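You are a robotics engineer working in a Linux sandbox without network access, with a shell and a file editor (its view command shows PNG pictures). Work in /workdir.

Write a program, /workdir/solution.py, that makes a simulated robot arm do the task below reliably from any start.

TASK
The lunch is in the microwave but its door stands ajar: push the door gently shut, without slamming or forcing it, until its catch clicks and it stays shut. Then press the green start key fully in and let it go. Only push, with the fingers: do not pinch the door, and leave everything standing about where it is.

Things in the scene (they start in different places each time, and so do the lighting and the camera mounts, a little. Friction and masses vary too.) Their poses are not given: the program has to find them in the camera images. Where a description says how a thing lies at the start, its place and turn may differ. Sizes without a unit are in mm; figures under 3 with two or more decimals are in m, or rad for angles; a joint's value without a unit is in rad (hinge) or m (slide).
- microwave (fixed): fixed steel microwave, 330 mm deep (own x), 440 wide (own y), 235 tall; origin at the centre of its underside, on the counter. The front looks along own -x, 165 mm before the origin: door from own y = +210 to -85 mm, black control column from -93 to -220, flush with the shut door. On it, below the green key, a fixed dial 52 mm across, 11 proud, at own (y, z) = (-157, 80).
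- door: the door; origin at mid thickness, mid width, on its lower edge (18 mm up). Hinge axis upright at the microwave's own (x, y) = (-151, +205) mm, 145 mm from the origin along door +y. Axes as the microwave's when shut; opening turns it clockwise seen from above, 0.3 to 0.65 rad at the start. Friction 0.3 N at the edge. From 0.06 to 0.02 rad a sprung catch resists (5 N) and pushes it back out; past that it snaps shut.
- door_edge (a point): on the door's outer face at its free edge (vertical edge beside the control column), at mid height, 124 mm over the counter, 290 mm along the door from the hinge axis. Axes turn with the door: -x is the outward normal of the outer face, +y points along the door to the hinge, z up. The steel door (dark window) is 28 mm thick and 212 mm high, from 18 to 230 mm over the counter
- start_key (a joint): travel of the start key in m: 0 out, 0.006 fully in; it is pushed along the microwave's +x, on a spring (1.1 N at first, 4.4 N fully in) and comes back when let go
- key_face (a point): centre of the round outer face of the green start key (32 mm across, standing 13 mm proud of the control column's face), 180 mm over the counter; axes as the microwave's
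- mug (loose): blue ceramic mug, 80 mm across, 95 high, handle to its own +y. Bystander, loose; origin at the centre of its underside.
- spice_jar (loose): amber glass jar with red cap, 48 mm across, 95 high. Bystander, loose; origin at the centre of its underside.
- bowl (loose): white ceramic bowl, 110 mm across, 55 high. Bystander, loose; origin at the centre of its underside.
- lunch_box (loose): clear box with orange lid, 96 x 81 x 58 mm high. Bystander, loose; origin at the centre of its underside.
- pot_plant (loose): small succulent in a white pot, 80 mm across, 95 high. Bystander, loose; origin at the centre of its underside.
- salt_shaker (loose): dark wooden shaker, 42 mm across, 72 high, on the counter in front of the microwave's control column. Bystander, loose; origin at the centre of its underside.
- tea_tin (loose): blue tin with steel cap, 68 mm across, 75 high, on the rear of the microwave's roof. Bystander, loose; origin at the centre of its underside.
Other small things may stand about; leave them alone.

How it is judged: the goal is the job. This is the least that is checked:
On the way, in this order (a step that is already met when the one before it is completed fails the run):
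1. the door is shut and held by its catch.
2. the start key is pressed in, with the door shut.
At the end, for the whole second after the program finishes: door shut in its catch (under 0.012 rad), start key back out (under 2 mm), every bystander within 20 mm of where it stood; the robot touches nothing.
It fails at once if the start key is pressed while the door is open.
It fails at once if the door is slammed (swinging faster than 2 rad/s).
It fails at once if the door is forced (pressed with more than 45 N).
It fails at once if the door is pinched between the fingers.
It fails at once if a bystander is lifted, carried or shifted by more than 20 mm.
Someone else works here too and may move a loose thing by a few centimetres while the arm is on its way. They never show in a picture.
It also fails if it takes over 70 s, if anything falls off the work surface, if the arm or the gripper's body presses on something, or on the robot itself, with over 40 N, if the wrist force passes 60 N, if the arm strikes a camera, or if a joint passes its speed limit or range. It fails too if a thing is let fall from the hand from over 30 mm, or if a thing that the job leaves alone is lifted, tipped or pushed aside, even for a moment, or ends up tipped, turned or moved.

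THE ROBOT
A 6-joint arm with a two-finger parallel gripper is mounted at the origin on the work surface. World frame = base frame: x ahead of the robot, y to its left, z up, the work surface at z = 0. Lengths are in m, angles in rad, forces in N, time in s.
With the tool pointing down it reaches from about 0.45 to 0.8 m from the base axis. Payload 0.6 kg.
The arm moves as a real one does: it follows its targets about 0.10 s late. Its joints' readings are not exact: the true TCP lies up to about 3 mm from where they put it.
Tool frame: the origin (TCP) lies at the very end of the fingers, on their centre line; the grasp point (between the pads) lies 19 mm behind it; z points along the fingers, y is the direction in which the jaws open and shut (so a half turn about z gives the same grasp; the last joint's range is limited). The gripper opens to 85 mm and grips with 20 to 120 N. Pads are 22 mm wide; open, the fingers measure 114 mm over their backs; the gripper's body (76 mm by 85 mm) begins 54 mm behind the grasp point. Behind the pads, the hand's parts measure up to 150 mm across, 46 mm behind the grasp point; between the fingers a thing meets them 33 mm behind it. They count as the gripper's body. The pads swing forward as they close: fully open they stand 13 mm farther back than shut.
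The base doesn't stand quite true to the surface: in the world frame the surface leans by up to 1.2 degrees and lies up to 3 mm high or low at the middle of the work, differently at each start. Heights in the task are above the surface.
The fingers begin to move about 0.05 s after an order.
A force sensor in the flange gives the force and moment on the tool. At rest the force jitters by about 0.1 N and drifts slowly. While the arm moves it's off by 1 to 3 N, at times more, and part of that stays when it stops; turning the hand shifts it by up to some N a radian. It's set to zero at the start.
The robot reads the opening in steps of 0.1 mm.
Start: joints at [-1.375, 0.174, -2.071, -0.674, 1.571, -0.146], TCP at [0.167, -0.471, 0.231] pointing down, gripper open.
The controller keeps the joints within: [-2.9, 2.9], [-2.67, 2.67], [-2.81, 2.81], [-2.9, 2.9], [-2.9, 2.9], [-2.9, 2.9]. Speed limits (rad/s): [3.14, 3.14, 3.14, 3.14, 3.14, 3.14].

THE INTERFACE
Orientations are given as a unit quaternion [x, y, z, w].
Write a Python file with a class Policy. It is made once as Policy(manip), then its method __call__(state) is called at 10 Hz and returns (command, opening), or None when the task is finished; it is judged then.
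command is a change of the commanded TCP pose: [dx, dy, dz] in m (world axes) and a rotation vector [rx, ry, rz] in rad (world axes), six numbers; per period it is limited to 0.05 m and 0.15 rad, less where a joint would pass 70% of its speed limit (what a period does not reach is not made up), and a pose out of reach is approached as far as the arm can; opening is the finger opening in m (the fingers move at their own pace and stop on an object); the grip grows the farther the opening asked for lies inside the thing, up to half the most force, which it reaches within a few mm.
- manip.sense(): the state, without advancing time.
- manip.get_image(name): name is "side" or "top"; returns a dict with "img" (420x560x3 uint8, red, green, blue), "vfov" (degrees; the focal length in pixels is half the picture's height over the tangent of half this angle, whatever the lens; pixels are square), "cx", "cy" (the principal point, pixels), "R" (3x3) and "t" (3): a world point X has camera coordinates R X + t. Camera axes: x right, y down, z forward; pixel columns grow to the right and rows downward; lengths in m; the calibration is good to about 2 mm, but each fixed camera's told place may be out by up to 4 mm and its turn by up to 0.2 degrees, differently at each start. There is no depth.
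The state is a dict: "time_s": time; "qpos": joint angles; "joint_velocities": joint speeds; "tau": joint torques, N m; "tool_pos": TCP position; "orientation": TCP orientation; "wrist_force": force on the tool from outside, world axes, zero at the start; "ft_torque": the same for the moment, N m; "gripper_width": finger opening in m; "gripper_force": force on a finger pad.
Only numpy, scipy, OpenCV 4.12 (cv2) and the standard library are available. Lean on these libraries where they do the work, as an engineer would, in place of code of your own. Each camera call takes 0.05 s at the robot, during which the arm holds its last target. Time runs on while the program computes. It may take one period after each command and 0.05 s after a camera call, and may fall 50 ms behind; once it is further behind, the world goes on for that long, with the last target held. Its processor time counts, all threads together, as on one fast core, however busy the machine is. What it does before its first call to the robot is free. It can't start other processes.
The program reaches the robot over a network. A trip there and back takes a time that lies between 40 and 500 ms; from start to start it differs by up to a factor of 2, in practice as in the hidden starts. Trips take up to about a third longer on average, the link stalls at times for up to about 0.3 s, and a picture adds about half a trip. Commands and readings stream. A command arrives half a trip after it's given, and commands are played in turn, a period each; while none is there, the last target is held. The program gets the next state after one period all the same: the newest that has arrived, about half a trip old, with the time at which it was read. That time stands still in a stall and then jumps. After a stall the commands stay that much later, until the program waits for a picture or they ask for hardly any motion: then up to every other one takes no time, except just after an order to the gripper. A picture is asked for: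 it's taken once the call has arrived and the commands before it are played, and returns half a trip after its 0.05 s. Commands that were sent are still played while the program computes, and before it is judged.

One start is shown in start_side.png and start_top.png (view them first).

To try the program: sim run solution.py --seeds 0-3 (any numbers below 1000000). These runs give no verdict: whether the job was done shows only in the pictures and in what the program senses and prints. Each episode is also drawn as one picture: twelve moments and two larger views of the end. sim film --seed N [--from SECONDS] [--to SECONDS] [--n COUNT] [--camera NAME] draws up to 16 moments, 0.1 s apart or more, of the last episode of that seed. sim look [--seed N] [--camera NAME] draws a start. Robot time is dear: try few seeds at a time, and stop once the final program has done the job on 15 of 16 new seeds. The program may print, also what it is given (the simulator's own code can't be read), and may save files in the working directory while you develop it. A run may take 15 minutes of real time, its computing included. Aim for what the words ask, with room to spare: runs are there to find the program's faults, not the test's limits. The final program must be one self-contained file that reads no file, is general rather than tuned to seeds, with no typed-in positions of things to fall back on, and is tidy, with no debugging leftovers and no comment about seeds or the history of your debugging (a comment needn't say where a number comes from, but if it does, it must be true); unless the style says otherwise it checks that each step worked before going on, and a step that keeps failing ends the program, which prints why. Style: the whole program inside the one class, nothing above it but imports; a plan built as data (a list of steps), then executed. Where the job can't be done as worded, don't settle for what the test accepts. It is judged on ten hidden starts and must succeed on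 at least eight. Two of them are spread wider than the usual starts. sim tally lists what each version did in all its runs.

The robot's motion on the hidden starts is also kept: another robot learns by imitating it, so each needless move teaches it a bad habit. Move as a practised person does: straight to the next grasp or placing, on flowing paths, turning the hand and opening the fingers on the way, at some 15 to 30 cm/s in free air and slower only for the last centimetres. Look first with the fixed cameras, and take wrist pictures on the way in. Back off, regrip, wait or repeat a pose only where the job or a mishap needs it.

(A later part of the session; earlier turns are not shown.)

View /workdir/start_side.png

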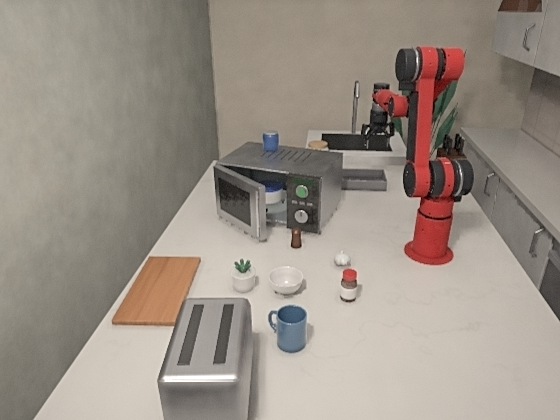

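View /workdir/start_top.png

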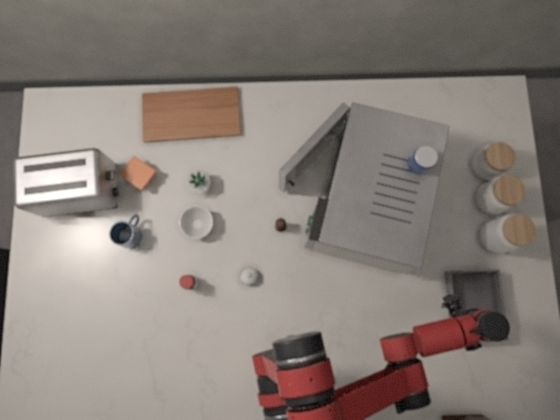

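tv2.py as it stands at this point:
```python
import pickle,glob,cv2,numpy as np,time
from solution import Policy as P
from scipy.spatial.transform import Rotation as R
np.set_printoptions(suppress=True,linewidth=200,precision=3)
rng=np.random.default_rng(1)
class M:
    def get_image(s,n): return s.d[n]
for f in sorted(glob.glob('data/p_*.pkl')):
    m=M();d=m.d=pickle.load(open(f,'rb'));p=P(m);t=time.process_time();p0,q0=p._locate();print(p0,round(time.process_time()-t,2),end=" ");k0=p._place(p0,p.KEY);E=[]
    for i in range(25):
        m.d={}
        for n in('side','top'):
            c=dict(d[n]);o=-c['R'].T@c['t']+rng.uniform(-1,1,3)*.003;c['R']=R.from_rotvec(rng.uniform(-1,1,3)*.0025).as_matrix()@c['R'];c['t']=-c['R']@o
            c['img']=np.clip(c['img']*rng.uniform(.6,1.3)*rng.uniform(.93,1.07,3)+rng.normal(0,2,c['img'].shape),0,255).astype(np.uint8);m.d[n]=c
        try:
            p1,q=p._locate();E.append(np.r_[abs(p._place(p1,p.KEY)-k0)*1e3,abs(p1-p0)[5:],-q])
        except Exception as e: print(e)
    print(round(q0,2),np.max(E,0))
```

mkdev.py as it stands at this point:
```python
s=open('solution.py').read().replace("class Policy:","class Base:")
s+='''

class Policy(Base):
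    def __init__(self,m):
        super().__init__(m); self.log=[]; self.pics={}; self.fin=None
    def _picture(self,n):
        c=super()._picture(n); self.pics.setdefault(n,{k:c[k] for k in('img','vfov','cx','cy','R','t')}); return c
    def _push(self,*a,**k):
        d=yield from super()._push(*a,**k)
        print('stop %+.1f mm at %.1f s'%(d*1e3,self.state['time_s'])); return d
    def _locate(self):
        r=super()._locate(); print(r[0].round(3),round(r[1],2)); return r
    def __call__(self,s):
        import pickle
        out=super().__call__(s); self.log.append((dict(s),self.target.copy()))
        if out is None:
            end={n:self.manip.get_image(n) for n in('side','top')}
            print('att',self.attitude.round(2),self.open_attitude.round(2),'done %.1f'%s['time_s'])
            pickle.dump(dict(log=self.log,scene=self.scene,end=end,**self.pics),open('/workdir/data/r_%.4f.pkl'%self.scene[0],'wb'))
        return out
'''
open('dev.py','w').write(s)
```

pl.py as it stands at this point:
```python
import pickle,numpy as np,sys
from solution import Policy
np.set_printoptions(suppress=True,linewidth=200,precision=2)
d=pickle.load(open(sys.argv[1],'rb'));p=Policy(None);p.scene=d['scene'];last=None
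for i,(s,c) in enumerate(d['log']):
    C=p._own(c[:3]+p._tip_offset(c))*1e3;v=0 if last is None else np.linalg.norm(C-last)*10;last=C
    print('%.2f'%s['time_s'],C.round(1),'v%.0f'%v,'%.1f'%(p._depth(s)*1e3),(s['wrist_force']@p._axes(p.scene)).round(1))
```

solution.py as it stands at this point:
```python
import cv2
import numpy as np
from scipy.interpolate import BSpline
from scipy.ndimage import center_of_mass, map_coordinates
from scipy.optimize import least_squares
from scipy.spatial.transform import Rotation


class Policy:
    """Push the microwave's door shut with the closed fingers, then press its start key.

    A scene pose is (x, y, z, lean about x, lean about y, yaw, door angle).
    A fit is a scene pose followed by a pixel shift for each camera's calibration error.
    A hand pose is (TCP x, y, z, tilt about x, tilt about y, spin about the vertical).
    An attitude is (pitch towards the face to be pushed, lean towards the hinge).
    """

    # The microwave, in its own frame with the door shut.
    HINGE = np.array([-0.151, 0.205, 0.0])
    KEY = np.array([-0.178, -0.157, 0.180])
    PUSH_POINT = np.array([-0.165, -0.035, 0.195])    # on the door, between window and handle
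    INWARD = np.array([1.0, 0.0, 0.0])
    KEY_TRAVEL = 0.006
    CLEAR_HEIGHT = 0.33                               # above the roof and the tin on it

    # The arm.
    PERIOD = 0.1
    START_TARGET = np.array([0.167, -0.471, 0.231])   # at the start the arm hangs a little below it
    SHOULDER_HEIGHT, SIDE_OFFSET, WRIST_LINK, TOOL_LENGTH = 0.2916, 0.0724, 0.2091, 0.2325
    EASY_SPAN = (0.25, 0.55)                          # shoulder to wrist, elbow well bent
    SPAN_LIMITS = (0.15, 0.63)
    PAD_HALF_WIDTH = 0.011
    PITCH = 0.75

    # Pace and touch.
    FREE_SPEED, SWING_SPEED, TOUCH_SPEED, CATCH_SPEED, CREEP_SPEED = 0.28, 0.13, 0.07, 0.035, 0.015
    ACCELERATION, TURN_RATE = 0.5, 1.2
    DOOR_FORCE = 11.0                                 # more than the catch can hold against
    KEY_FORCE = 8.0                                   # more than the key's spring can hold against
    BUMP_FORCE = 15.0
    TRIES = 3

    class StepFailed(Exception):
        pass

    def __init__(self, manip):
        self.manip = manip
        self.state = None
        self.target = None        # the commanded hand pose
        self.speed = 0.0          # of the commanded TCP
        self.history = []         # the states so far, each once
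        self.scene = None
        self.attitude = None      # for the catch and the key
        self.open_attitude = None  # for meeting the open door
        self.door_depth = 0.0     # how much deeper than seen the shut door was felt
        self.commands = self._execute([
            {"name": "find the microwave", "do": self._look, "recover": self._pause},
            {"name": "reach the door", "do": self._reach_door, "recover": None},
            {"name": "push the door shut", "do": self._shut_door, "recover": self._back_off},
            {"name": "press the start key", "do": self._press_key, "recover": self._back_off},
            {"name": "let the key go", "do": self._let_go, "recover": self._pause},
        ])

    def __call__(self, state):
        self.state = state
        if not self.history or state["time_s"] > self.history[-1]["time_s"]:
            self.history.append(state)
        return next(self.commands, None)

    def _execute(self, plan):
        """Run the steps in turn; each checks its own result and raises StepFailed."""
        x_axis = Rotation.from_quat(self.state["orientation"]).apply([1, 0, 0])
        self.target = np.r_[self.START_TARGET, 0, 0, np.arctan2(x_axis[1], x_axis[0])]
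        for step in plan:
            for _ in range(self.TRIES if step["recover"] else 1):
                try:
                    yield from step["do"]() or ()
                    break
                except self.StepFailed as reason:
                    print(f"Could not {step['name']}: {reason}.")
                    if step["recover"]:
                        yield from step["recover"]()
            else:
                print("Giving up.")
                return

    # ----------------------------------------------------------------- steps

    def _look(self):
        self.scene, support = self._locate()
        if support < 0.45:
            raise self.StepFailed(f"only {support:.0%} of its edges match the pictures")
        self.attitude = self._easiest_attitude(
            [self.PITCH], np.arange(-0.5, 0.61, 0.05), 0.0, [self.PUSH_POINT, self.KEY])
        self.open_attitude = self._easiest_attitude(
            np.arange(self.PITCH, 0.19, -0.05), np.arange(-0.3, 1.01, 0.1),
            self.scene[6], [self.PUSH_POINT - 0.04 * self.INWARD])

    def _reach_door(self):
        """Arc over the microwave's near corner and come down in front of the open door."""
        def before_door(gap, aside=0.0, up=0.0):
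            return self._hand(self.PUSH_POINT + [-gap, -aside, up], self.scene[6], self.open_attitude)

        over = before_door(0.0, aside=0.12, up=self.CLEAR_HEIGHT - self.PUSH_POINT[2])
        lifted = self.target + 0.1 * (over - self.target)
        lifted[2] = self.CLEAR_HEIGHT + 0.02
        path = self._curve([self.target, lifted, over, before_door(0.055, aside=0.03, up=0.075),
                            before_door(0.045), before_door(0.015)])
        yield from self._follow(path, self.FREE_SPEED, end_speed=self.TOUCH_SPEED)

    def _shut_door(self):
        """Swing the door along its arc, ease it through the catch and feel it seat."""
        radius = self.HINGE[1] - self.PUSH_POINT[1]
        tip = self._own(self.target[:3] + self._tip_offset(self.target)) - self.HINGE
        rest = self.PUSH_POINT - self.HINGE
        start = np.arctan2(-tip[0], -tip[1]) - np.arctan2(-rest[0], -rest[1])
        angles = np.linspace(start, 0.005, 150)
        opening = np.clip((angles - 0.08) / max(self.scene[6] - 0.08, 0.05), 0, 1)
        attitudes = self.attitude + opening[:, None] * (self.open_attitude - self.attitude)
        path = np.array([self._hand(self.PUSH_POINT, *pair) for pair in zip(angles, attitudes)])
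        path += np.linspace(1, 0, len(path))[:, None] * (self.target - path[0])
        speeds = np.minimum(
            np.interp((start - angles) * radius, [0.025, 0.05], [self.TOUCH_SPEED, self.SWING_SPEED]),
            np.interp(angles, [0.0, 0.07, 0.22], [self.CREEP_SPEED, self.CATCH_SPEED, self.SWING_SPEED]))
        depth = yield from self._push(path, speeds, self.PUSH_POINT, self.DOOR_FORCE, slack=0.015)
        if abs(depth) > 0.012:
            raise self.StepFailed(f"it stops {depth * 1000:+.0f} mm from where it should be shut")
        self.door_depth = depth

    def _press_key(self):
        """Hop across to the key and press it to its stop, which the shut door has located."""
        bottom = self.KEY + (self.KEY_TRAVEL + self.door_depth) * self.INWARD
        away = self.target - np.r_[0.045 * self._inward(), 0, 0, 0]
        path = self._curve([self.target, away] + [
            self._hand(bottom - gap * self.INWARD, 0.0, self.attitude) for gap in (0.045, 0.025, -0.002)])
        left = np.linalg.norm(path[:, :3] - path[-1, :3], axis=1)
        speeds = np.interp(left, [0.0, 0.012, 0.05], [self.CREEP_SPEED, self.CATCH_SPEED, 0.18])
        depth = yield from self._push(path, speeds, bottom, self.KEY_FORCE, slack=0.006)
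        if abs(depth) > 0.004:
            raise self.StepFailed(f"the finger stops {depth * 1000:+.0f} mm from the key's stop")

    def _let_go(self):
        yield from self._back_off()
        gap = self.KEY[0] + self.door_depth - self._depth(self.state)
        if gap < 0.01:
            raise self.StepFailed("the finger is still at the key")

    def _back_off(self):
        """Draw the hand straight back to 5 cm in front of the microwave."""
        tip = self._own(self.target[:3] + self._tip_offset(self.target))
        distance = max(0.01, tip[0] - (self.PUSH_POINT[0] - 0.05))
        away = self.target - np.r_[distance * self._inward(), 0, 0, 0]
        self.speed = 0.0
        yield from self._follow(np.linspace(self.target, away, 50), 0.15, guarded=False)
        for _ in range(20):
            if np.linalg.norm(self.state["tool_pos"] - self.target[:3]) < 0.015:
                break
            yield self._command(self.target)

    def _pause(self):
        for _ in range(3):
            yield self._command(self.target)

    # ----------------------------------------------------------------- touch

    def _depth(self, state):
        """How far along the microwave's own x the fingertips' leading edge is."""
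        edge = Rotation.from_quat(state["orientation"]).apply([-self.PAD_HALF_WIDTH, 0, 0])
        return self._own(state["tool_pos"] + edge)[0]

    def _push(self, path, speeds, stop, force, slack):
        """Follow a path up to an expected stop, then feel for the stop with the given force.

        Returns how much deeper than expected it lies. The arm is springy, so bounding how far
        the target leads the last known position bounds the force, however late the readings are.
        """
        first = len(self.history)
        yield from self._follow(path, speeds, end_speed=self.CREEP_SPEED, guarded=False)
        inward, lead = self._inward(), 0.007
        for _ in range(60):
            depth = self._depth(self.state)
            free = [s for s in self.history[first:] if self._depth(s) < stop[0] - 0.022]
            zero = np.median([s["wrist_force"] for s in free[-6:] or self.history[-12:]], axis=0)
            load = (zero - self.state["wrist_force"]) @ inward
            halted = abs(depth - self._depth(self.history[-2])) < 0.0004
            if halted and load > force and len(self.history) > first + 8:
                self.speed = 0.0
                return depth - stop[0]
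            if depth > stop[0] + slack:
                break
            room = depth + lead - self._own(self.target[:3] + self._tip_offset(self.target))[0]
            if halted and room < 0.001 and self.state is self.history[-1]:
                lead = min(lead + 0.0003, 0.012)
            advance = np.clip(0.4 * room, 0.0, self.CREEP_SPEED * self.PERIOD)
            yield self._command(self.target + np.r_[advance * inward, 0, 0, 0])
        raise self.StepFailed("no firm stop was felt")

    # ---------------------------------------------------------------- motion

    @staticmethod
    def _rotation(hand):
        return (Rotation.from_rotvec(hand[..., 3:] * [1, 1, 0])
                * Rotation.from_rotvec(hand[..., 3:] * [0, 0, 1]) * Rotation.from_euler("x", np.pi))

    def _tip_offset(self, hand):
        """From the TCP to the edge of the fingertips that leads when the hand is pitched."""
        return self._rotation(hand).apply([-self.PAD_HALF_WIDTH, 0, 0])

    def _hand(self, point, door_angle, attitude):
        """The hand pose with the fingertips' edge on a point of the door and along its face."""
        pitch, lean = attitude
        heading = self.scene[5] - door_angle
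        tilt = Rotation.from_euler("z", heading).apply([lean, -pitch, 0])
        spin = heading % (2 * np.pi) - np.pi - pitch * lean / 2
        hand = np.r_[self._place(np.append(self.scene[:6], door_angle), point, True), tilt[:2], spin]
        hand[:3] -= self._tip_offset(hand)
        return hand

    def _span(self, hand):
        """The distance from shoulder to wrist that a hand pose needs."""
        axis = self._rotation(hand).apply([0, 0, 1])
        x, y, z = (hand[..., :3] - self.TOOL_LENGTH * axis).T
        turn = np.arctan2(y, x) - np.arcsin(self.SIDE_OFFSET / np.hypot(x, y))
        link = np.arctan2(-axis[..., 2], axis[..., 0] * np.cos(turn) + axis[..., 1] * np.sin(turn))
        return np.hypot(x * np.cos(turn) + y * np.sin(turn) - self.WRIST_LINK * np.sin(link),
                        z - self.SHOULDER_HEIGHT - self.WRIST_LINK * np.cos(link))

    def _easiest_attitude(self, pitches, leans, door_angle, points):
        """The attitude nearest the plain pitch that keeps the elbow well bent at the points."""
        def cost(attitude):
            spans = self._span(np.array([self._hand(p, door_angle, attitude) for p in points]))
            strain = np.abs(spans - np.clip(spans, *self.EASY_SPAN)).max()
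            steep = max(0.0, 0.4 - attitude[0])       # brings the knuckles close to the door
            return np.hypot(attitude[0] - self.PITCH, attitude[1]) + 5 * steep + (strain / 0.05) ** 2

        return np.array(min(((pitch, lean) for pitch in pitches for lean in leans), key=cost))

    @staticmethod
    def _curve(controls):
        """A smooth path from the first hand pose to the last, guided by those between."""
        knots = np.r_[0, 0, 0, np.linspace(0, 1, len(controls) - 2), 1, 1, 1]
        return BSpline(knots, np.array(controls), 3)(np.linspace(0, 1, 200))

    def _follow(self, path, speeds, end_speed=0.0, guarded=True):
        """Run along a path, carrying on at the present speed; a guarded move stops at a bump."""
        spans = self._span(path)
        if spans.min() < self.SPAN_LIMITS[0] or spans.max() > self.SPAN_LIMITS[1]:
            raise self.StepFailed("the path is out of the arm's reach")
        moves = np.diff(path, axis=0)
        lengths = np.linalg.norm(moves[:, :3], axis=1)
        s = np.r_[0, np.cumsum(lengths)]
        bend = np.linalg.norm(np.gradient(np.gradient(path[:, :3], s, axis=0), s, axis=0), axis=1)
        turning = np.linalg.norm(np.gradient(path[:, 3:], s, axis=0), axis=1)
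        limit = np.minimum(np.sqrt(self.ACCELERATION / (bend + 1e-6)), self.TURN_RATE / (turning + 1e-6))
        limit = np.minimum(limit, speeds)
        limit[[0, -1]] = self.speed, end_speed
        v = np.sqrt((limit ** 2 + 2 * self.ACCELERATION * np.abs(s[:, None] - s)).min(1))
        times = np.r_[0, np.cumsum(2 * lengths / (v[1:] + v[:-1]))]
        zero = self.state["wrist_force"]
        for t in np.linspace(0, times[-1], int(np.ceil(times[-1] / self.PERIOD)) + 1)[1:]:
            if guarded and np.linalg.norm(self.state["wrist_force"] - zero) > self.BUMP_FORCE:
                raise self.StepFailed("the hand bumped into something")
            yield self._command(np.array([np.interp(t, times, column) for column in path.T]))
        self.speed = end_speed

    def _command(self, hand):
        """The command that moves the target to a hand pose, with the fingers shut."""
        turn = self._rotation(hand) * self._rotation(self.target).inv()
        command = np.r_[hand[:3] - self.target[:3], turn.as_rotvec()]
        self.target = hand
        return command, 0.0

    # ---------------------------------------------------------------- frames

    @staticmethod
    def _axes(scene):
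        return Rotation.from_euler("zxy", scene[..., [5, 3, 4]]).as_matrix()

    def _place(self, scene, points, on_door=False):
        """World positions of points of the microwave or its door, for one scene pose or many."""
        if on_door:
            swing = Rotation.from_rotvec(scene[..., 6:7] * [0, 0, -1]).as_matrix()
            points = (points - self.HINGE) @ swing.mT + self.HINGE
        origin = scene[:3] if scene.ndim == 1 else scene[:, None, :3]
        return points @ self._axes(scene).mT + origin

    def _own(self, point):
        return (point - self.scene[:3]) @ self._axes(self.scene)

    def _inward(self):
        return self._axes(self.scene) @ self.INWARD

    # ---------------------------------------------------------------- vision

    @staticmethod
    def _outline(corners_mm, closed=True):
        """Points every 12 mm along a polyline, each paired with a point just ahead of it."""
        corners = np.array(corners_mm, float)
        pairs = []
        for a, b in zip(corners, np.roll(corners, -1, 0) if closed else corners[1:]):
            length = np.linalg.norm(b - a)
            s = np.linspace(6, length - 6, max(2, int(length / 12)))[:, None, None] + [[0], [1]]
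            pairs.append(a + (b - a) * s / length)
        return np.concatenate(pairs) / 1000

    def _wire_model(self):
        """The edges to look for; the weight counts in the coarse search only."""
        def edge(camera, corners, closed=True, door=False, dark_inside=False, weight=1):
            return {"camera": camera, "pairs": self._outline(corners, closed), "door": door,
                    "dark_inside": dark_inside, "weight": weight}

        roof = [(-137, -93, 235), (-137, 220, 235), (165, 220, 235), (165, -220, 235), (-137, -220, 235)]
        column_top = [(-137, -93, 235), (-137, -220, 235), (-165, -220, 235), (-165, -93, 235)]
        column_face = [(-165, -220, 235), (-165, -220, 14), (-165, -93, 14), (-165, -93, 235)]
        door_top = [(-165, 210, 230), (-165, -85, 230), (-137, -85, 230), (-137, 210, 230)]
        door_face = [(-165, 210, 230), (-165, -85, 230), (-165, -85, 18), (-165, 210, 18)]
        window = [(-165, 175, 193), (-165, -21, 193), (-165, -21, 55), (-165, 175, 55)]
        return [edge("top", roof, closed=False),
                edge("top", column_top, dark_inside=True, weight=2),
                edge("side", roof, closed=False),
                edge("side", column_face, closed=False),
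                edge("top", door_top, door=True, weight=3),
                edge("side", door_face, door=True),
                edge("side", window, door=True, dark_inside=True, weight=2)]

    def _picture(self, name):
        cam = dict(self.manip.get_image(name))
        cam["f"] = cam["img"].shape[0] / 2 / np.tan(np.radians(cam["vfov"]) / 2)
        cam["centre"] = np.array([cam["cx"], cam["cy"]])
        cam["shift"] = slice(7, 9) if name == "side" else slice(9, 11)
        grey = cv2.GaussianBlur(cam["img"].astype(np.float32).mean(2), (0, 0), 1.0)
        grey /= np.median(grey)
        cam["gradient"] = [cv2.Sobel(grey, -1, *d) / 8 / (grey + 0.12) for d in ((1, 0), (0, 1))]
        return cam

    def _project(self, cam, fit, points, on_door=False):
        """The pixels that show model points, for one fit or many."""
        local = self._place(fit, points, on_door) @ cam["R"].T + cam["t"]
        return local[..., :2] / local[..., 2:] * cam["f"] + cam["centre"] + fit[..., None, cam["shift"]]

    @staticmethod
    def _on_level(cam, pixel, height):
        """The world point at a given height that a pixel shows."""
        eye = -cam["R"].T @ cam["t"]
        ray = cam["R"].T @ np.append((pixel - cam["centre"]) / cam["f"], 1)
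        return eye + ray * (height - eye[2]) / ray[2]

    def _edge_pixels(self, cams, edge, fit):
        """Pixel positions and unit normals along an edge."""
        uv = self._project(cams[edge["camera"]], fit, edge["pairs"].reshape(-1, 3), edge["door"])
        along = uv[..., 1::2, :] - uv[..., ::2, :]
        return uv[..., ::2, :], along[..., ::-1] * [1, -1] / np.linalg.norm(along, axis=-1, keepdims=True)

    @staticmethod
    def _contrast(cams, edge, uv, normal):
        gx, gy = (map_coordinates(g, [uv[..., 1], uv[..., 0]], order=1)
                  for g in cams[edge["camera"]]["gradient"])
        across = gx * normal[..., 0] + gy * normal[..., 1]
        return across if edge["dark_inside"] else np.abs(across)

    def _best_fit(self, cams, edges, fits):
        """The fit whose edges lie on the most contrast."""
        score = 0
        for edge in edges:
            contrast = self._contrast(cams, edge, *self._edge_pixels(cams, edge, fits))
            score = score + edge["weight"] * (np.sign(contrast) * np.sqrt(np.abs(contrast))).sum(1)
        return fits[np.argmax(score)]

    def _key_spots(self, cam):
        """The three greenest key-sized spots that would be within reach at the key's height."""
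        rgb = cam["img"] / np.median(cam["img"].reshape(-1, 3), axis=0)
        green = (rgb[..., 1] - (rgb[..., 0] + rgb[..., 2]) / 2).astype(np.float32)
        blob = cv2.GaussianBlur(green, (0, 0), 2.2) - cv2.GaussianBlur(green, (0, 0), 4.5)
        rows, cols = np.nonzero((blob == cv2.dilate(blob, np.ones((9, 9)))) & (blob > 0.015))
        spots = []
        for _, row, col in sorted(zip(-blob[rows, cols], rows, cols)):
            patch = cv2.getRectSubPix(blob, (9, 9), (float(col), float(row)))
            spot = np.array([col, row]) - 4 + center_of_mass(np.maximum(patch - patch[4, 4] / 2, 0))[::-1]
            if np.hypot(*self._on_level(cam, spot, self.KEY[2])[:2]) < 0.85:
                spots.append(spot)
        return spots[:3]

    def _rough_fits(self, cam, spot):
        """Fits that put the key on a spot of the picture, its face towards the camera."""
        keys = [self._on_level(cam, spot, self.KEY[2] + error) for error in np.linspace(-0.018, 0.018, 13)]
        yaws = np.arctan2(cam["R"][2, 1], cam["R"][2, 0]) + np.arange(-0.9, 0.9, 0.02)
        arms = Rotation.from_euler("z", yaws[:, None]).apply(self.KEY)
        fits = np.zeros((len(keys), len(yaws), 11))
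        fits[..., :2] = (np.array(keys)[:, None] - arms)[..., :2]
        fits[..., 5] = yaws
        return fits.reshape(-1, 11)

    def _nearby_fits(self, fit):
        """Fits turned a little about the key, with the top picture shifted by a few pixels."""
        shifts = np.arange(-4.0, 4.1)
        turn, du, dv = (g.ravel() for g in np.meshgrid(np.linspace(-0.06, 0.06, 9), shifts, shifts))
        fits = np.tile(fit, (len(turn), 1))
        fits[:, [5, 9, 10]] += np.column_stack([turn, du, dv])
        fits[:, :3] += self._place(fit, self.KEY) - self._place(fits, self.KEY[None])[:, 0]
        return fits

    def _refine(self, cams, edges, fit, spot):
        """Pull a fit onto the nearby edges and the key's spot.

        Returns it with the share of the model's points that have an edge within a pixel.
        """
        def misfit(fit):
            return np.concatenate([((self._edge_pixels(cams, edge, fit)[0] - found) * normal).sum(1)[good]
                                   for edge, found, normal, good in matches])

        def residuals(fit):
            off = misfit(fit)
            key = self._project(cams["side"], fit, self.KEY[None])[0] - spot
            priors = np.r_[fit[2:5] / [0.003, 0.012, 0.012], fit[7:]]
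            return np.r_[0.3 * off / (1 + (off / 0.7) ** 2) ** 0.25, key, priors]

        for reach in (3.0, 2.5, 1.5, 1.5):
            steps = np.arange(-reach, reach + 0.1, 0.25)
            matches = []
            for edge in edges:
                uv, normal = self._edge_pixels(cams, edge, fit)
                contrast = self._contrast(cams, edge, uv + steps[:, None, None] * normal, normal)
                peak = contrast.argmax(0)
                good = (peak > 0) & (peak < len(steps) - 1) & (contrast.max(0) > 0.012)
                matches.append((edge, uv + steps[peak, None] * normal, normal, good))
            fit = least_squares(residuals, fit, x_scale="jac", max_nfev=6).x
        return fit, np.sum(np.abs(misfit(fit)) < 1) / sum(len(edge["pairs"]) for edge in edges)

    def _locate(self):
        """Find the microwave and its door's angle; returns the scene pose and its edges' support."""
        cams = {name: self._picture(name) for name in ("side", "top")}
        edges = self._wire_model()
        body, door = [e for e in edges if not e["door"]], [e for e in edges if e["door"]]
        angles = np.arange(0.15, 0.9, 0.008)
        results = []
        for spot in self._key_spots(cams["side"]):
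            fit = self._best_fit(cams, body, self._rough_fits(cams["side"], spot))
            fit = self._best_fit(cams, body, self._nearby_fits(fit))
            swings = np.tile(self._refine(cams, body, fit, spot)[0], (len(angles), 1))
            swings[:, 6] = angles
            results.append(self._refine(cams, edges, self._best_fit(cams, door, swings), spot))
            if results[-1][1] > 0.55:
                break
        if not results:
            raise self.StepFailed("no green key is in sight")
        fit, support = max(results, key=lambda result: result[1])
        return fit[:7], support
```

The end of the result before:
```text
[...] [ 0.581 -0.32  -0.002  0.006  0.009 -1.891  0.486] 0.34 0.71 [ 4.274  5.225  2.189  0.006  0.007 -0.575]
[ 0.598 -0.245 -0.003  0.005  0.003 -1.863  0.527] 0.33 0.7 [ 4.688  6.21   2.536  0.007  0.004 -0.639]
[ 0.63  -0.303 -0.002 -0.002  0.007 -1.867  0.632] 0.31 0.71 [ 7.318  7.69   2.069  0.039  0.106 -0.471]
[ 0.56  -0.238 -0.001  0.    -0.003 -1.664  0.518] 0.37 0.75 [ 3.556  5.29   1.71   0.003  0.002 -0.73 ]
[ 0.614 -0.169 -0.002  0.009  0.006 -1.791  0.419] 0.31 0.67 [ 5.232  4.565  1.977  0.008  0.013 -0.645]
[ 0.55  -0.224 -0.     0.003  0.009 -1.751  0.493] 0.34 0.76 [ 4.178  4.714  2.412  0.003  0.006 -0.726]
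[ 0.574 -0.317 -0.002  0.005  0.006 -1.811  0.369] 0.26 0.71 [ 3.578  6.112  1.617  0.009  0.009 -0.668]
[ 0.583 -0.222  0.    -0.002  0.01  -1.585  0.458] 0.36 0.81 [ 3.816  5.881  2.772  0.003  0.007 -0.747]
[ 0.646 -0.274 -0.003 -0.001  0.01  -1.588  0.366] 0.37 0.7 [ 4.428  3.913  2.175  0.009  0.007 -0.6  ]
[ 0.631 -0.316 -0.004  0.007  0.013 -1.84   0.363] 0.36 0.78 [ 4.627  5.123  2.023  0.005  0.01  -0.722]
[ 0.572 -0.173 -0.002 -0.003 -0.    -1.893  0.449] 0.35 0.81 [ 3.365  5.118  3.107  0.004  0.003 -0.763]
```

```bash
cd /workdir; cat > tv4.py <<'E'
import pickle,glob,cv2,numpy as np
from solution import Policy as P
class M:
    def get_image(s,n): return s.d[n]
T=[]
for f in sorted(glob.glob('data/p_*.pkl')):
    m=M();m.d=pickle.load(open(f,'rb'));p=P(m);r=p._refine;L=[]
    p._refine=lambda *a:(L.append(r(*a)),L[-1])[1];p._locate();c=p._picture('top')
    y,x=np.meshgrid(np.arange(-130,131)/1e3,np.arange(-40,140)/1e3)
    u=p._project(c,L[-1][0],np.c_[x.ravel(),y.ravel(),x.ravel()*0+.235]).reshape(*x.shape,2).astype(np.float32)
    g=cv2.remap(c['img'].mean(2).astype(np.float32),u[...,0],u[...,1],cv2.INTER_CUBIC);T.append(g/np.median(g))
a=np.median(T,0);pr=a[40:80].mean(0)
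from scipy.signal import find_peaks
k=find_peaks(-pr,prominence=.05)[0];print(k-130);g=np.gradient(pr);print(find_peaks(abs(g),prominence=.008)[0]-130)
print(np.round(a[:,k].mean(1)[::5],2))
E
python3 tv4.py
```

```text
[-99 -69 -40 -10  21  51  81]
[-103  -96  -73  -66  -43  -36  -13   -6   17   24   47   55   77   85]
[1.06 1.05 1.05 1.05 1.05 1.03 0.9  0.79 0.77 0.77 0.78 0.77 0.77 0.78
 0.78 0.77 0.78 0.78 0.77 0.76 0.76 0.76 0.76 0.76 0.77 0.76 0.77 0.77
 0.76 0.76 0.88 0.96 0.99 0.99 0.98 0.99]
```

```bash
cd /workdir; python3 - <<'E'
s=open('solution.py').read()
s=s.replace('''        return [edge("top", roof, closed=False),
''','''        vents = [[(-10, y - 4, 235), (-10, y + 4, 235), (110, y + 4, 235), (110, y - 4, 235)]
                 for y in range(-100, 81, 30)]
        return [edge("top", roof, closed=False),
                edge("top", *vents, dark_inside=True),
''')
s=s.replace('''def edge(camera, corners, closed=True, door=False, dark_inside=False, weight=1):
            return {"camera": camera, "pairs": self._outline(corners, closed), "door": door,
                    "dark_inside": dark_inside, "weight": weight}''','''def edge(camera, *shapes, closed=True, door=False, dark_inside=False, weight=1):
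            return {"camera": camera, "door": door, "dark_inside": dark_inside, "weight": weight,
                    "pairs": np.concatenate([self._outline(shape, closed) for shape in shapes])}''')
s=s.replace("s = np.linspace(6, length - 6, max(2, int(length / 12)))[:, None, None] + [[0], [1]]","count = max(1, round(length / 14))\n            s = (np.arange(count)[:, None, None] + 0.5) * length / count + [[0], [1]]").replace("Points every 12 mm","Points about 14 mm apart").replace("corners_mm, closed=True","corners_mm, closed")
s=s.replace("vents = [[(-10, y - 4, 235), (-10, y + 4, 235), (110, y + 4, 235), (110, y - 4, 235)]","vents = [[(-10, y + 4, 235), (110, y + 4, 235), (110, y - 4, 235), (-10, y - 4, 235)]")
open('solution.py','w').write(s)
E
python3 - <<'E'
# polarity sanity check
import pickle,glob,numpy as np
from solution import Policy as P
class M:
    def get_image(s,n): return s.d[n]
m=M();m.d=pickle.load(open(sorted(glob.glob('data/p_*.pkl'))[4],'rb'));p=P(m);cams={n:p._picture(n) for n in('side','top')}
fit=np.r_[0.5602,-0.2383,-0.0006,0.0005,-0.002,-1.6642,0.5185,0,0,0,0]
for e in p._wire_model(): print(e['camera'],e['dark_inside'],len(e['pairs']),p._contrast(cams,e,*p._edge_pixels(cams,e,fit)).mean().round(3))
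E
OMP_NUM_THREADS=1 python3 tv2.py
```

```text
top False 97 0.092
top True 140 0.051
top True 22 0.136
side False 97 0.116
side False 41 0.107
top False 46 0.101
side False 72 0.081
side True 48 0.142
[ 0.602 -0.272 -0.001  0.004  0.012 -1.519  0.518] 0.39 0.7 [ 3.492  5.519  2.333  0.009  0.004 -0.639]
[ 0.581 -0.32  -0.002  0.006  0.007 -1.891  0.49 ] 0.44 0.75 [ 3.33   5.201  1.97   0.005  0.004 -0.698]
[ 0.598 -0.245 -0.003  0.004  0.003 -1.863  0.527] 0.44 0.75 [ 4.59   6.149  2.429  0.006  0.004 -0.707]
[ 0.631 -0.304 -0.002 -0.001  0.008 -1.867  0.633] 0.44 0.72 [ 3.595  6.223  1.782  0.006  0.004 -0.679]
[ 0.561 -0.239 -0.     0.    -0.003 -1.664  0.518] 0.43 0.77 [ 3.521  5.621  1.79   0.004  0.003 -0.742]
[ 0.616 -0.17  -0.002  0.006  0.006 -1.788  0.418] 0.43 0.68 [ 5.167  5.135  2.132  0.012  0.006 -0.643]
[ 0.551 -0.224 -0.     0.002  0.009 -1.748  0.492] 0.41 0.78 [ 4.068  4.925  2.572  0.004  0.005 -0.753]
[ 0.574 -0.318 -0.002  0.005  0.005 -1.81   0.372] 0.42 0.76 [ 3.182  4.975  1.733  0.005  0.005 -0.721]
[ 0.584 -0.222  0.    -0.002  0.012 -1.584  0.455] 0.46 0.8 [ 3.812  5.967  2.68   0.004  0.005 -0.757]
[ 0.645 -0.274 -0.003  0.     0.007 -1.589  0.369] 0.42 0.75 [ 4.5    3.986  2.655  0.008  0.005 -0.668]
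[ 0.631 -0.316 -0.003  0.006  0.013 -1.839  0.36 ] 0.44 0.8 [ 5.179  5.223  2.016  0.007  0.006 -0.771]
[ 0.573 -0.173 -0.002 -0.003  0.002 -1.891  0.446] 0.42 0.83 [ 3.473  4.975  3.302  0.005  0.003 -0.801]
```

```bash
cd /workdir; sed -i 's/support < 0.45/support < 0.5/; s/results\[-1\]\[1\] > 0.55/results[-1][1] > 0.6/' solution.py; python3 mkdev.py; sim run dev.py --seeds 0-3; ls data/r_*
```

```text
seed 0: ran (14.45 s, 0.43 s of it while the program computed)
  peaks (forces smoothed over 0.04 s; joint_speed as a share of its limit): {'wrist_N': 15.97, 'joint_speed': 0.34}
  printed:
    [ 0.581 -0.32  -0.002  0.006  0.007 -1.891  0.49 ] 0.75
    stop +0.1 mm at 8.4 s
    stop -0.1 mm at 10.8 s
    att [ 0.75 -0.  ] [0.5 0.3] done 11.8
seed 1: ran (14.47 s, 0.4 s of it while the program computed)
  peaks (forces smoothed over 0.04 s; joint_speed as a share of its limit): {'wrist_N': 35.57, 'joint_speed': 0.36}
  printed:
    [ 6.020e-01 -2.720e-01 -1.000e-03  4.000e-03  1.200e-02 -1.519e+00
      5.180e-01] 0.7
    stop +6.6 mm at 8.7 s
    stop +0.4 mm at 11.1 s
    att [ 0.75 -0.1 ] [0.75 0.  ] done 12.0
seed 2: ran (14.32 s, 0.41 s of it while the program computed)
  peaks (forces smoothed over 0.04 s; joint_speed as a share of its limit): {'wrist_N': 15.81, 'joint_speed': 0.34}
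  printed:
    [ 0.598 -0.245 -0.003  0.004  0.003 -1.863  0.527] 0.75
    stop +2.3 mm at 8.6 s
    stop +0.1 mm at 11.0 s
    att [ 0.75 -0.  ] [0.4 0.4] done 11.9
seed 3: ran (13.74 s, 0.4 s of it while the program computed)
  peaks (forces smoothed over 0.04 s; joint_speed as a share of its limit): {'wrist_N': 29.89, 'joint_speed': 0.38}
  printed:
    [ 0.561 -0.239 -0.     0.    -0.003 -1.664  0.518] 0.77
    stop -3.1 mm at 7.9 s
    stop -0.1 mm at 10.3 s
    att [ 0.75 -0.  ] [0.7 0.1] done 11.2
seed 0 drawn, picture: /workdir/pics/film_20_0.png
seed 1 drawn, picture: /workdir/pics/film_20_1.png
seed 2 drawn, picture: /workdir/pics/film_20_2.png
seed 3 drawn, picture: /workdir/pics/film_20_3.png
4 run
data/r_0.5606.pkl
data/r_0.5806.pkl
data/r_0.5977.pkl
data/r_0.6024.pkl
```

```bash
cd /workdir; python3 pl.py data/r_0.6024.pkl | tail -n +30; echo; python3 pl.py data/r_0.5606.pkl | tail -n +45
```

```text
4.20 [-339.8  -22.9  277.1] v179 -280.4 [-7.  -0.8 -3.3]
4.30 [-338.5   -9.3  263.2] v195 -296.8 [-7.3  0.9 -3.1]
4.38 [-334.3    4.   244. ] v237 -311.1 [-8.6 -0.1 -1.2]
4.50 [-328.1   13.   225.3] v216 -327.6 [-9.5  0.  -1.6]
4.58 [-320.5   17.1  210.9] v168 -335.1 [-7.3  0.1 -1.8]
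4.67 [-312.2   17.4  201.5] v126 -339.4 [-6.5 -0.4 -3.8]
4.78 [-303.1   14.8  196.3] v108 -340.2 [-7.4 -0.9 -3.2]
4.89 [-295.    10.8  195. ] v91 -337.0 [-8.   0.2 -3.4]
4.99 [-289.4    6.9  195. ] v68 -331.1 [-7.5 -0.7 -2.4]
5.09 [-283.8    3.1  195. ] v68 -323.9 [-8.4 -0.6 -3. ]
5.19 [-278.    -0.5  195. ] v68 -315.7 [-7.8 -0.1 -2.5]
5.28 [-272.1   -3.9  195. ] v69 -307.6 [-7.5 -0.9 -4.4]
5.38 [-264.8   -7.9  195. ] v83 -299.0 [-7.3 -1.1 -4.7]
5.49 [-255.4  -12.5  195. ] v104 -291.6 [-7.8 -0.1 -3.5]
5.58 [-244.   -17.5  195. ] v125 -287.1 [-8.5 -0.4 -3.5]
5.70 [-232.2  -21.9  195. ] v126 -280.5 [-7.8 -1.4 -4.1]
5.78 [-220.2  -25.8  195. ] v126 -275.8 [-10.   -0.2  -4.4]
5.89 [-208.8  -28.7  195. ] v117 -268.4 [-9.2 -1.5 -4.2]
5.98 [-199.9  -30.7  195. ] v91 -260.6 [-8.1 -3.4 -3.8]
6.09 [-192.9  -32.   195. ] v71 -249.0 [-9.8 -1.7 -3.3]
6.16 [-187.5  -32.8  195. ] v55 -241.2 [-9.5 -0.8 -4. ]
6.28 [-183.2  -33.4  195. ] v43 -226.3 [-8.8 -2.1 -3.6]
6.38 [-179.9  -33.8  195. ] v34 -214.6 [-9.1 -3.4 -3.8]
6.48 [-176.9  -34.1  195. ] v30 -204.7 [-8.1 -2.7 -4.2]
6.58 [-174.2  -34.3  195. ] v27 -196.9 [-8.5 -3.5 -2.7]
6.69 [-171.9  -34.5  195. ] v24 -190.5 [-7.7 -3.9 -2.3]
6.80 [-169.7  -34.7  195. ] v21 -185.6 [-8.9 -3.3 -4.9]
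6.89 [-167.9  -34.8  195. ] v19 -182.6 [-8.1 -2.9 -3.8]
6.99 [-166.2  -34.9  195. ] v17 -179.5 [-8.6 -2.9 -3.7]
7.09 [-166.2  -34.9  195. ] v0 -176.3 [-8.7 -3.2 -3.6]
7.17 [-166.2  -34.9  195. ] v0 -173.7 [-8.9 -3.5 -3.8]
7.28 [-165.7  -34.9  195. ] v5 -171.9 [-11.4  -4.7  -2.4]
7.36 [-164.8  -34.9  195. ] v9 -170.5 [-13.4  -6.6  -0.8]
7.50 [-163.3  -34.9  195. ] v15 -167.7 [-11.3  -5.5  -1. ]
7.60 [-161.8  -34.9  195. ] v15 -166.6 [-11.5  -4.5  -2.4]
7.67 [-160.9  -34.9  195. ] v10 -166.4 [-10.7  -4.8  -2.6]
7.73 [-160.2  -34.9  195. ] v7 -166.2 [-10.7  -4.8  -2.3]
7.88 [-159.3  -34.9  195. ] v9 -165.0 [-10.9  -4.4  -3.3]
8.00 [-157.9  -34.9  195. ] v14 -162.8 [-8.2 -3.4 -2.7]
8.07 [-156.6  -34.9  195. ] v14 -161.5 [-8.3 -3.4 -2.8]
8.18 [-155.3  -34.9  195. ] v13 -160.4 [-8.1 -2.6 -3.3]
8.29 [-154.3  -34.9  195. ] v10 -159.8 [-8.4 -3.4 -2.9]
8.37 [-153.5  -34.9  195. ] v8 -159.4 [-8.1 -3.5 -2.7]
8.48 [-152.7  -34.9  195. ] v8 -158.5 [-10.9  -4.8  -1.9]
8.58 [-152.2  -34.9  195. ] v5 -158.4 [-16.4  -8.3   1.4]
8.68 [-154.7  -35.   195. ] v25 -158.4 [-20.8 -11.6   4.2]
8.79 [-162.   -36.   194.9] v73 -158.3 [-24.6 -14.6   6.5]
8.90 [-173.2  -40.5  194.3] v121 -158.3 [-26.8 -16.1   7.9]
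8.99 [-184.   -49.9  193.2] v144 -158.3 [-29.4 -18.1   8.9]
9.08 [-192.8  -64.5  191.4] v171 -158.2 [-30.3 -18.8   9.9]
9.20 [-198.3  -81.4  189.3] v178 -158.3 [-23.2 -11.2   6.3]
9.28 [-201.3  -98.8  187.2] v178 -158.7 [-8.1 -2.  -2.5]
9.38 [-202.3 -116.5  185. ] v178 -166.1 [-6.2 -3.7 -3.7]
9.50 [-201.5 -133.6  182.9] v173 -180.2 [-7.9 -2.4 -3.9]
9.60 [-198.3 -146.1  181.3] v130 -189.9 [-9.  -2.9 -2.5]
9.70 [-192.5 -153.   180.5] v90 -196.5 [-7.7 -2.1 -2.4]
9.80 [-184.8 -155.9  180.1] v83 -200.2 [-7.  -2.7 -1. ]
9.90 [-179.  -156.7  180. ] v59 -201.8 [-7.5 -3.2 -3.4]
9.99 [-174.9 -156.9  180. ] v40 -201.8 [-8.3 -3.3 -4.1]
10.07 [-171.8 -157.   180. ] v31 -200.4 [-7.8 -2.2 -3.1]
10.20 [-169.2 -157.   180. ] v27 -194.6 [-8.3 -3.2 -2. ]
10.30 [-166.9 -157.   180. ] v23 -187.6 [-6.9 -1.9 -2.8]
10.39 [-165. -157.  180.] v19 -181.7 [-7.9 -3.1 -3.3]
10.43 [-163.4 -157.   180. ] v16 -179.4 [-7.9 -3.1 -2.2]
10.60 [-163.4 -157.   180. ] v0 -172.8 [-7.9 -2.2 -3.5]
10.68 [-163.4 -157.   180. ] v0 -170.5 [-9.2 -4.2 -2. ]
10.80 [-162.3 -157.   180. ] v10 -167.8 [-11.6  -4.8  -0.9]
10.89 [-161. -157.  180.] v14 -165.9 [-12.5  -4.5  -0.1]
10.99 [-159.8 -157.   180. ] v12 -165.0 [-18.7  -7.1   4. ]
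11.08 [-162.1 -157.   180. ] v23 -164.9 [-21.5  -9.3   6. ]
11.18 [-168.9 -157.   180. ] v68 -164.9 [-21.2  -8.9   5.2]
11.24 [-180.3 -157.   180. ] v114 -164.9 [-22.9  -9.9   5.7]
11.37 [-194.5 -157.   180. ] v142 -164.7 [-29.5 -13.6  10.6]
11.47 [-205.9 -157.   180. ] v114 -164.5 [-35.5 -17.6  14.6]
11.55 [-212.7 -157.   180. ] v68 -164.5 [-35.  -17.   14.9]
11.65 [-215. -157.  180.] v23 -165.2 [-13.5  -4.    2.2]
11.80 [-215. -157.  180.] v0 -175.9 [-7.  -3.1 -3.4]
11.89 [-215. -157.  180.] v0 -187.9 [-8.8 -3.4 -2. ]
11.99 [-215. -157.  180.] v0 -200.2 [-6.5 -2.2 -3.4]

5.65 [-244.2  -17.4  195. ] v125 -285.9 [ 0.6 -0.5  1. ]
5.71 [-232.3  -21.9  195. ] v126 -282.6 [-0.5 -1.9  1.4]
5.86 [-220.3  -25.7  195. ] v126 -273.7 [ 0.2 -1.3 -1. ]
5.93 [-209.   -28.7  195. ] v117 -268.6 [-1.2 -1.1 -0.3]
6.04 [-200.   -30.7  195. ] v92 -259.3 [ 1.  -1.8  0.1]
6.14 [-193.   -31.9  195. ] v71 -248.6 [ 1.5 -1.5 -0.8]
6.25 [-187.6  -32.8  195. ] v55 -236.0 [-0.5 -2.5 -0.3]
6.36 [-183.3  -33.4  195. ] v43 -223.0 [-1.1 -1.6 -1.4]
6.45 [-179.9  -33.8  195. ] v34 -212.6 [ 1.2 -1.3 -0.6]
6.53 [-176.9  -34.1  195. ] v30 -204.5 [ 0.6 -2.7 -0.5]
6.63 [-174.3  -34.3  195. ] v27 -196.7 [-0.8 -0.7 -0.2]
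6.74 [-171.9  -34.5  195. ] v24 -190.3 [ 0.2 -1.2 -0.5]
6.81 [-169.8  -34.7  195. ] v21 -187.1 [ 0.3 -1.5 -0.6]
6.92 [-167.9  -34.8  195. ] v19 -182.9 [ 0.7 -0.9 -0.6]
7.03 [-166.2  -34.9  195. ] v17 -180.9 [-3.4 -2.1 -0. ]
7.12 [-166.2  -34.9  195. ] v0 -178.1 [-3.5 -1.  -2.3]
7.24 [-166.2  -34.9  195. ] v0 -174.0 [-0.4 -1.  -1.8]
7.32 [-165.1  -34.9  195. ] v11 -170.5 [ 1.6 -2.2 -0.5]
7.43 [-163.6  -34.9  195. ] v15 -168.2 [-2.9 -1.7  1. ]
7.54 [-162.7  -34.9  195. ] v10 -168.2 [-5.5 -1.2  0.8]
7.62 [-162.1  -34.9  195. ] v6 -168.2 [-6.4 -1.7  1.5]
7.69 [-161.7  -34.9  195. ] v4 -168.2 [-6.5 -2.4  1.1]
7.85 [-161.3  -34.9  195. ] v4 -168.1 [-9.2 -3.2  2.4]
7.93 [-163.8  -35.   195. ] v25 -168.1 [-12.3  -5.4   4.4]
8.00 [-171.1  -36.   194.9] v74 -168.0 [-14.9  -6.2   5.1]
8.12 [-182.3  -40.5  194.3] v121 -168.0 [-16.2  -7.9   6.2]
8.25 [-193.2  -49.9  193.2] v144 -168.0 [-18.5  -8.4   6.3]
8.36 [-202.   -64.6  191.4] v172 -168.0 [-18.4  -8.6   7. ]
8.46 [-207.6  -81.3  189.3] v178 -168.1 [-10.  -1.   2.]
8.55 [-210.7  -98.8  187.2] v178 -168.9 [ 2.9 -0.8 -0.3]
8.62 [-211.8 -116.5  185. ] v178 -175.7 [ 1.5 -1.2 -0.3]
8.75 [-211.1 -133.6  182.9] v173 -190.1 [ 1.  -0.6 -0.4]
8.85 [-207.9 -146.1  181.3] v130 -199.9 [ 0.9 -1.7 -0.4]
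8.94 [-202.2 -153.   180.5] v90 -205.9 [ 1.4 -0.2 -0.3]
9.03 [-194.5 -155.9  180.1] v83 -209.2 [ 0.4  0.1 -0.4]
9.14 [-188.7 -156.7  180. ] v59 -211.4 [ 1.5 -0.5 -0.5]
9.25 [-184.7 -156.9  180. ] v40 -211.0 [ 0.7 -2.6  0.4]
9.34 [-181.5 -157.   180. ] v31 -208.7 [ 1.7 -3.   0.3]
9.43 [-178.9 -157.   180. ] v27 -205.3 [ 1.  -2.9  0.2]
9.54 [-176.6 -157.   180. ] v23 -197.4 [ 1.6 -1.7  0.2]
9.65 [-174.7 -157.   180. ] v19 -190.5 [ 1.7 -2.2 -0.5]
9.73 [-173.1 -157.   180. ] v16 -186.5 [ 1.6 -1.3  0.3]
9.82 [-173.1 -157.   180. ] v0 -183.1 [ 1.1 -1.8 -0.3]
9.93 [-173.1 -157.   180. ] v0 -180.4 [-0.9 -2.4  1.6]
10.05 [-172. -157.  180.] v10 -177.5 [-2.8 -3.9  2.7]
10.14 [-170.7 -157.   180. ] v14 -175.7 [-3.5 -4.9  4.1]
10.24 [-169.7 -157.   180. ] v10 -175.2 [-10.3  -7.9   8.2]
10.31 [-171.6 -157.   180. ] v18 -175.2 [-11.1  -8.6   8.5]
10.38 [-177.1 -157.   180. ] v55 -175.2 [-11.1  -8.7   8.4]
10.54 [-186.3 -157.   180. ] v92 -175.1 [-14.7 -10.3  10.7]
10.64 [-198.4 -157.   180. ] v120 -175.0 [-19.  -13.3  12.8]
10.75 [-207.6 -157.   180. ] v92 -174.9 [-21.9 -14.3  14.5]
10.86 [-213.2 -157.   180. ] v55 -175.1 [-16.3 -10.7  13.1]
10.95 [-215. -157.  180.] v18 -176.1 [-1.6 -1.2  3.1]
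11.06 [-215. -157.  180.] v0 -184.1 [ 1.8 -2.3  0.8]
11.08 [-215. -157.  180.] v0 -186.5 [ 1.4 -1.8 -1.9]
11.22 [-215. -157.  180.] v0 -200.9 [ 1.4 -1.9  0.7]
```

```bash
cd /workdir; python3 - <<'E'
s=open('solution.py').read()
a=s.index("    def _push(");b=s.index("    # ---------------------------------------------------------------- motion")
s=s[:a]+'''    def _give(self):
        """How far the arm yields to a sideways push, per newton; it yields mostly about its base."""
        return np.sum(self.target[:2] ** 2) / self.BASE_STIFFNESS

    def _feel_stop(self, stop, force, since):
        """Creep inwards until a hard stop bears the force; returns how much deeper than expected it is.

        The arm is springy, so bounding how far the target leads the last known position bounds
        the force, however late the readings are. `since` is where this push began in the history.
        """
        inward, allowed = self._inward(), 1.4 * force
        self.speed = 0.0
        for _ in range(80):
            states = self.history[since:] or self.history[-1:]
            depths = np.array([self._depth(s) for s in states])
            loads = np.array([-s["wrist_force"] @ inward for s in states])
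            free = np.flatnonzero(depths < stop - 0.022)
            loads -= np.median(loads[free[-6:]]) if len(free) else loads.min()
            here = np.abs(depths - depths[-1]) < 0.0005
            halted = len(free) > 0 and here[-2:].all() and here.sum() > 1
            # A spring gives way as the load grows; a hard stop takes more load where it stands.
            hard = loads[-1] - loads[here].min() > 3.0 or loads[-1] > 1.5 * force
            if halted and hard and loads[-1] > force:
                return depths[-1] - stop
            if depths[-1] > stop + 0.015:
                break
            room = depths[-1] + allowed * self._give() - self._tip(self.target)[0]
            if halted and room < 0.001:
                allowed = min(allowed + 0.3, 2.2 * force)
            advance = np.clip(0.5 * room, 0.0, self.CREEP_SPEED * self.PERIOD)
            yield self._command(self.target + np.r_[advance * inward, 0, 0, 0])
        raise self.StepFailed("no firm stop was felt")

    def _bumped(self):
        forces = [s["wrist_force"] for s in self.history[-10:]]
        return np.linalg.norm(forces[-1] - np.median(forces, axis=0)) > self.BUMP_FORCE

'''+s[b:]
s=s.replace('''        depth = yield from self._push(path, speeds, self.PUSH_POINT, self.DOOR_FORCE, slack=0.015)
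''','''        since = len(self.history)
        yield from self._follow(path, speeds, end_speed=self.CREEP_SPEED, until=self._bumped)
        depth = yield from self._feel_stop(self.PUSH_POINT[0], self.DOOR_FORCE, since)
''').replace("np.linspace(start, 0.005, 150)","np.linspace(start, 0.0, 150)")
s=s.replace("tip = self._own(self.target[:3] + self._tip_offset(self.target)) - self.HINGE","tip = self._tip(self.target) - self.HINGE")
a=s.index("        away = self.target - np.r_[0.045");b=s.index("    def _let_go")
s=s[:a]+'''        gaps = (0.045, 0.025, -1.2 * self.KEY_FORCE * self._give_at(self._place(self.scene, bottom)))
        path = self._curve([self.target, self._drawn_back(0.045)] + [
            self._hand(bottom - gap * self.INWARD, 0.0, self.attitude) for gap in gaps])
        left = np.linalg.norm(path[:, :3] - path[-1, :3], axis=1)
        speeds = np.interp(left, [0.0, 0.012, 0.05], [self.CREEP_SPEED, self.CATCH_SPEED, self.HOP_SPEED])
        since = len(self.history)
        yield from self._follow(path, speeds, end_speed=self.CREEP_SPEED)
        depth = yield from self._feel_stop(bottom[0], self.KEY_FORCE, since)
        if abs(depth) > 0.003:
            raise self.StepFailed(f"the finger stops {depth * 1000:+.0f} mm from the key's stop")

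'''+s[b:]
s=s.replace('''    def _give(self):
        """How far the arm yields to a sideways push, per newton; it yields mostly about its base."""
        return np.sum(self.target[:2] ** 2)''','''    def _give(self, position):
        """How far the arm yields to a sideways push, per newton; it yields mostly about its base."""
        return np.sum(position[:2] ** 2)''').replace("_give_at","_give").replace("self._give()","self._give(self.target)")
a=s.index('        """Draw the hand straight back');b=s.index("        for _ in range(20):")
s=s[:a]+'''        """Draw the hand straight back, clear of the microwave's front."""
        self.speed = 0.0
        yield from self._follow(np.linspace(self.target, self._drawn_back(0.05), 50), self.HOP_SPEED)
'''+s[b:]
s=s.replace('''    def _hand(self''','''    def _tip(self, hand):
        """Where that edge is in the microwave's frame."""
        return self._own(hand[:3] + self._tip_offset(hand))

    def _drawn_back(self, gap):
        """The present target moved back to a gap before the microwave's front, by 1 cm at least."""
        distance = max(0.01, self._tip(self.target)[0] - (self.PUSH_POINT[0] + self.door_depth - gap))
        return self.target - np.r_[distance * self._inward(), 0, 0, 0]

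    def _hand(self''')
s=s.replace('''end_speed=0.0, guarded=True):
        """Run along a path, carrying on at the present speed; a guarded move stops at a bump."""''','''end_speed=0.0, until=None):
        """Run along a path, carrying on at the present speed; returns False if `until` cut it short."""''')
s=s.replace('''        zero = self.state["wrist_force"]
''','').replace('''            if guarded and np.linalg.norm(self.state["wrist_force"] - zero) > self.BUMP_FORCE:
                raise self.StepFailed("the hand bumped into something")
''','''            if until and until():
                return False
''').replace('''        self.speed = end_speed
''','''        self.speed = end_speed
        return True
''').replace("np.linalg.norm(moves[:, :3], axis=1)","np.linalg.norm(np.diff(path[:, :3], axis=0), axis=1) + 1e-9").replace("        moves = np.diff(path, axis=0)\n","")
s=s.replace('''        yield from self._follow(path, self.FREE_SPEED, end_speed=self.TOUCH_SPEED)
''','''        if not (yield from self._follow(path, self.FREE_SPEED, self.TOUCH_SPEED, until=self._bumped)):
            raise self.StepFailed("the hand bumped into something")
''')
s=s.replace('''    FREE_SPEED, SWING_SPEED, TOUCH_SPEED, CATCH_SPEED, CREEP_SPEED = 0.28, 0.13, 0.07, 0.035, 0.015
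''','''    FREE_SPEED, HOP_SPEED, SWING_SPEED = 0.28, 0.18, 0.13
    TOUCH_SPEED, CATCH_SPEED, CREEP_SPEED = 0.07, 0.035, 0.015
''').replace("DOOR_FORCE = 11.0 ","DOOR_FORCE = 10.0 ").replace("KEY_FORCE = 8.0 ","KEY_FORCE = 7.0 ")
s=s.replace("    PAD_HALF_WIDTH = 0.011\n","    BASE_STIFFNESS = 1000.0                           # N m / rad, roughly, as felt at the fingers\n    PAD_HALF_WIDTH = 0.011\n").replace("(0.15, 0.63)","(0.15, 0.636)")
open('solution.py','w').write(s)
m=open('mkdev.py').read().replace("_push","_feel_stop");open('mkdev.py','w').write(m)
E
python3 mkdev.py; sim run dev.py --seeds 1,3,5,6 | grep -v drawn
```

```text
seed 1: ran (14.72 s, 0.39 s of it while the program computed)
  peaks (forces smoothed over 0.04 s; joint_speed as a share of its limit): {'wrist_N': 23.61, 'joint_speed': 0.36}
  printed:
    [ 6.020e-01 -2.720e-01 -1.000e-03  4.000e-03  1.200e-02 -1.519e+00
      5.180e-01] 0.7
    stop +6.6 mm at 9.0 s
    stop +0.4 mm at 11.4 s
    att [ 0.75 -0.1 ] [0.75 0.  ] done 12.3
seed 3: ran (13.72 s, 0.38 s of it while the program computed)
  peaks (forces smoothed over 0.04 s; joint_speed as a share of its limit): {'wrist_N': 14.03, 'joint_speed': 0.38}
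  printed:
    [ 0.561 -0.239 -0.     0.    -0.003 -1.664  0.518] 0.77
    stop -3.1 mm at 7.9 s
    stop -0.2 mm at 10.3 s
    att [ 0.75 -0.  ] [0.7 0.1] done 11.2
seed 5: ran (14.88 s, 0.38 s of it while the program computed)
  peaks (forces smoothed over 0.04 s; joint_speed as a share of its limit): {'wrist_N': 14.27, 'joint_speed': 0.34}
  printed:
    [ 0.616 -0.17  -0.002  0.006  0.006 -1.788  0.418] 0.68
    stop -1.3 mm at 8.2 s
    stop +0.4 mm at 11.5 s
    att [ 0.75 -0.  ] [0.4 0.2] done 12.4
seed 6: ran (12.76 s, 0.36 s of it while the program computed)
  peaks (forces smoothed over 0.04 s; joint_speed as a share of its limit): {'wrist_N': 12.49, 'joint_speed': 0.36}
  printed:
    [ 0.551 -0.224 -0.     0.002  0.009 -1.748  0.492] 0.78
    stop -4.1 mm at 7.4 s
    stop -0.0 mm at 9.7 s
    att [ 0.75 -0.  ] [0.6 0.1] done 10.5
4 run
```

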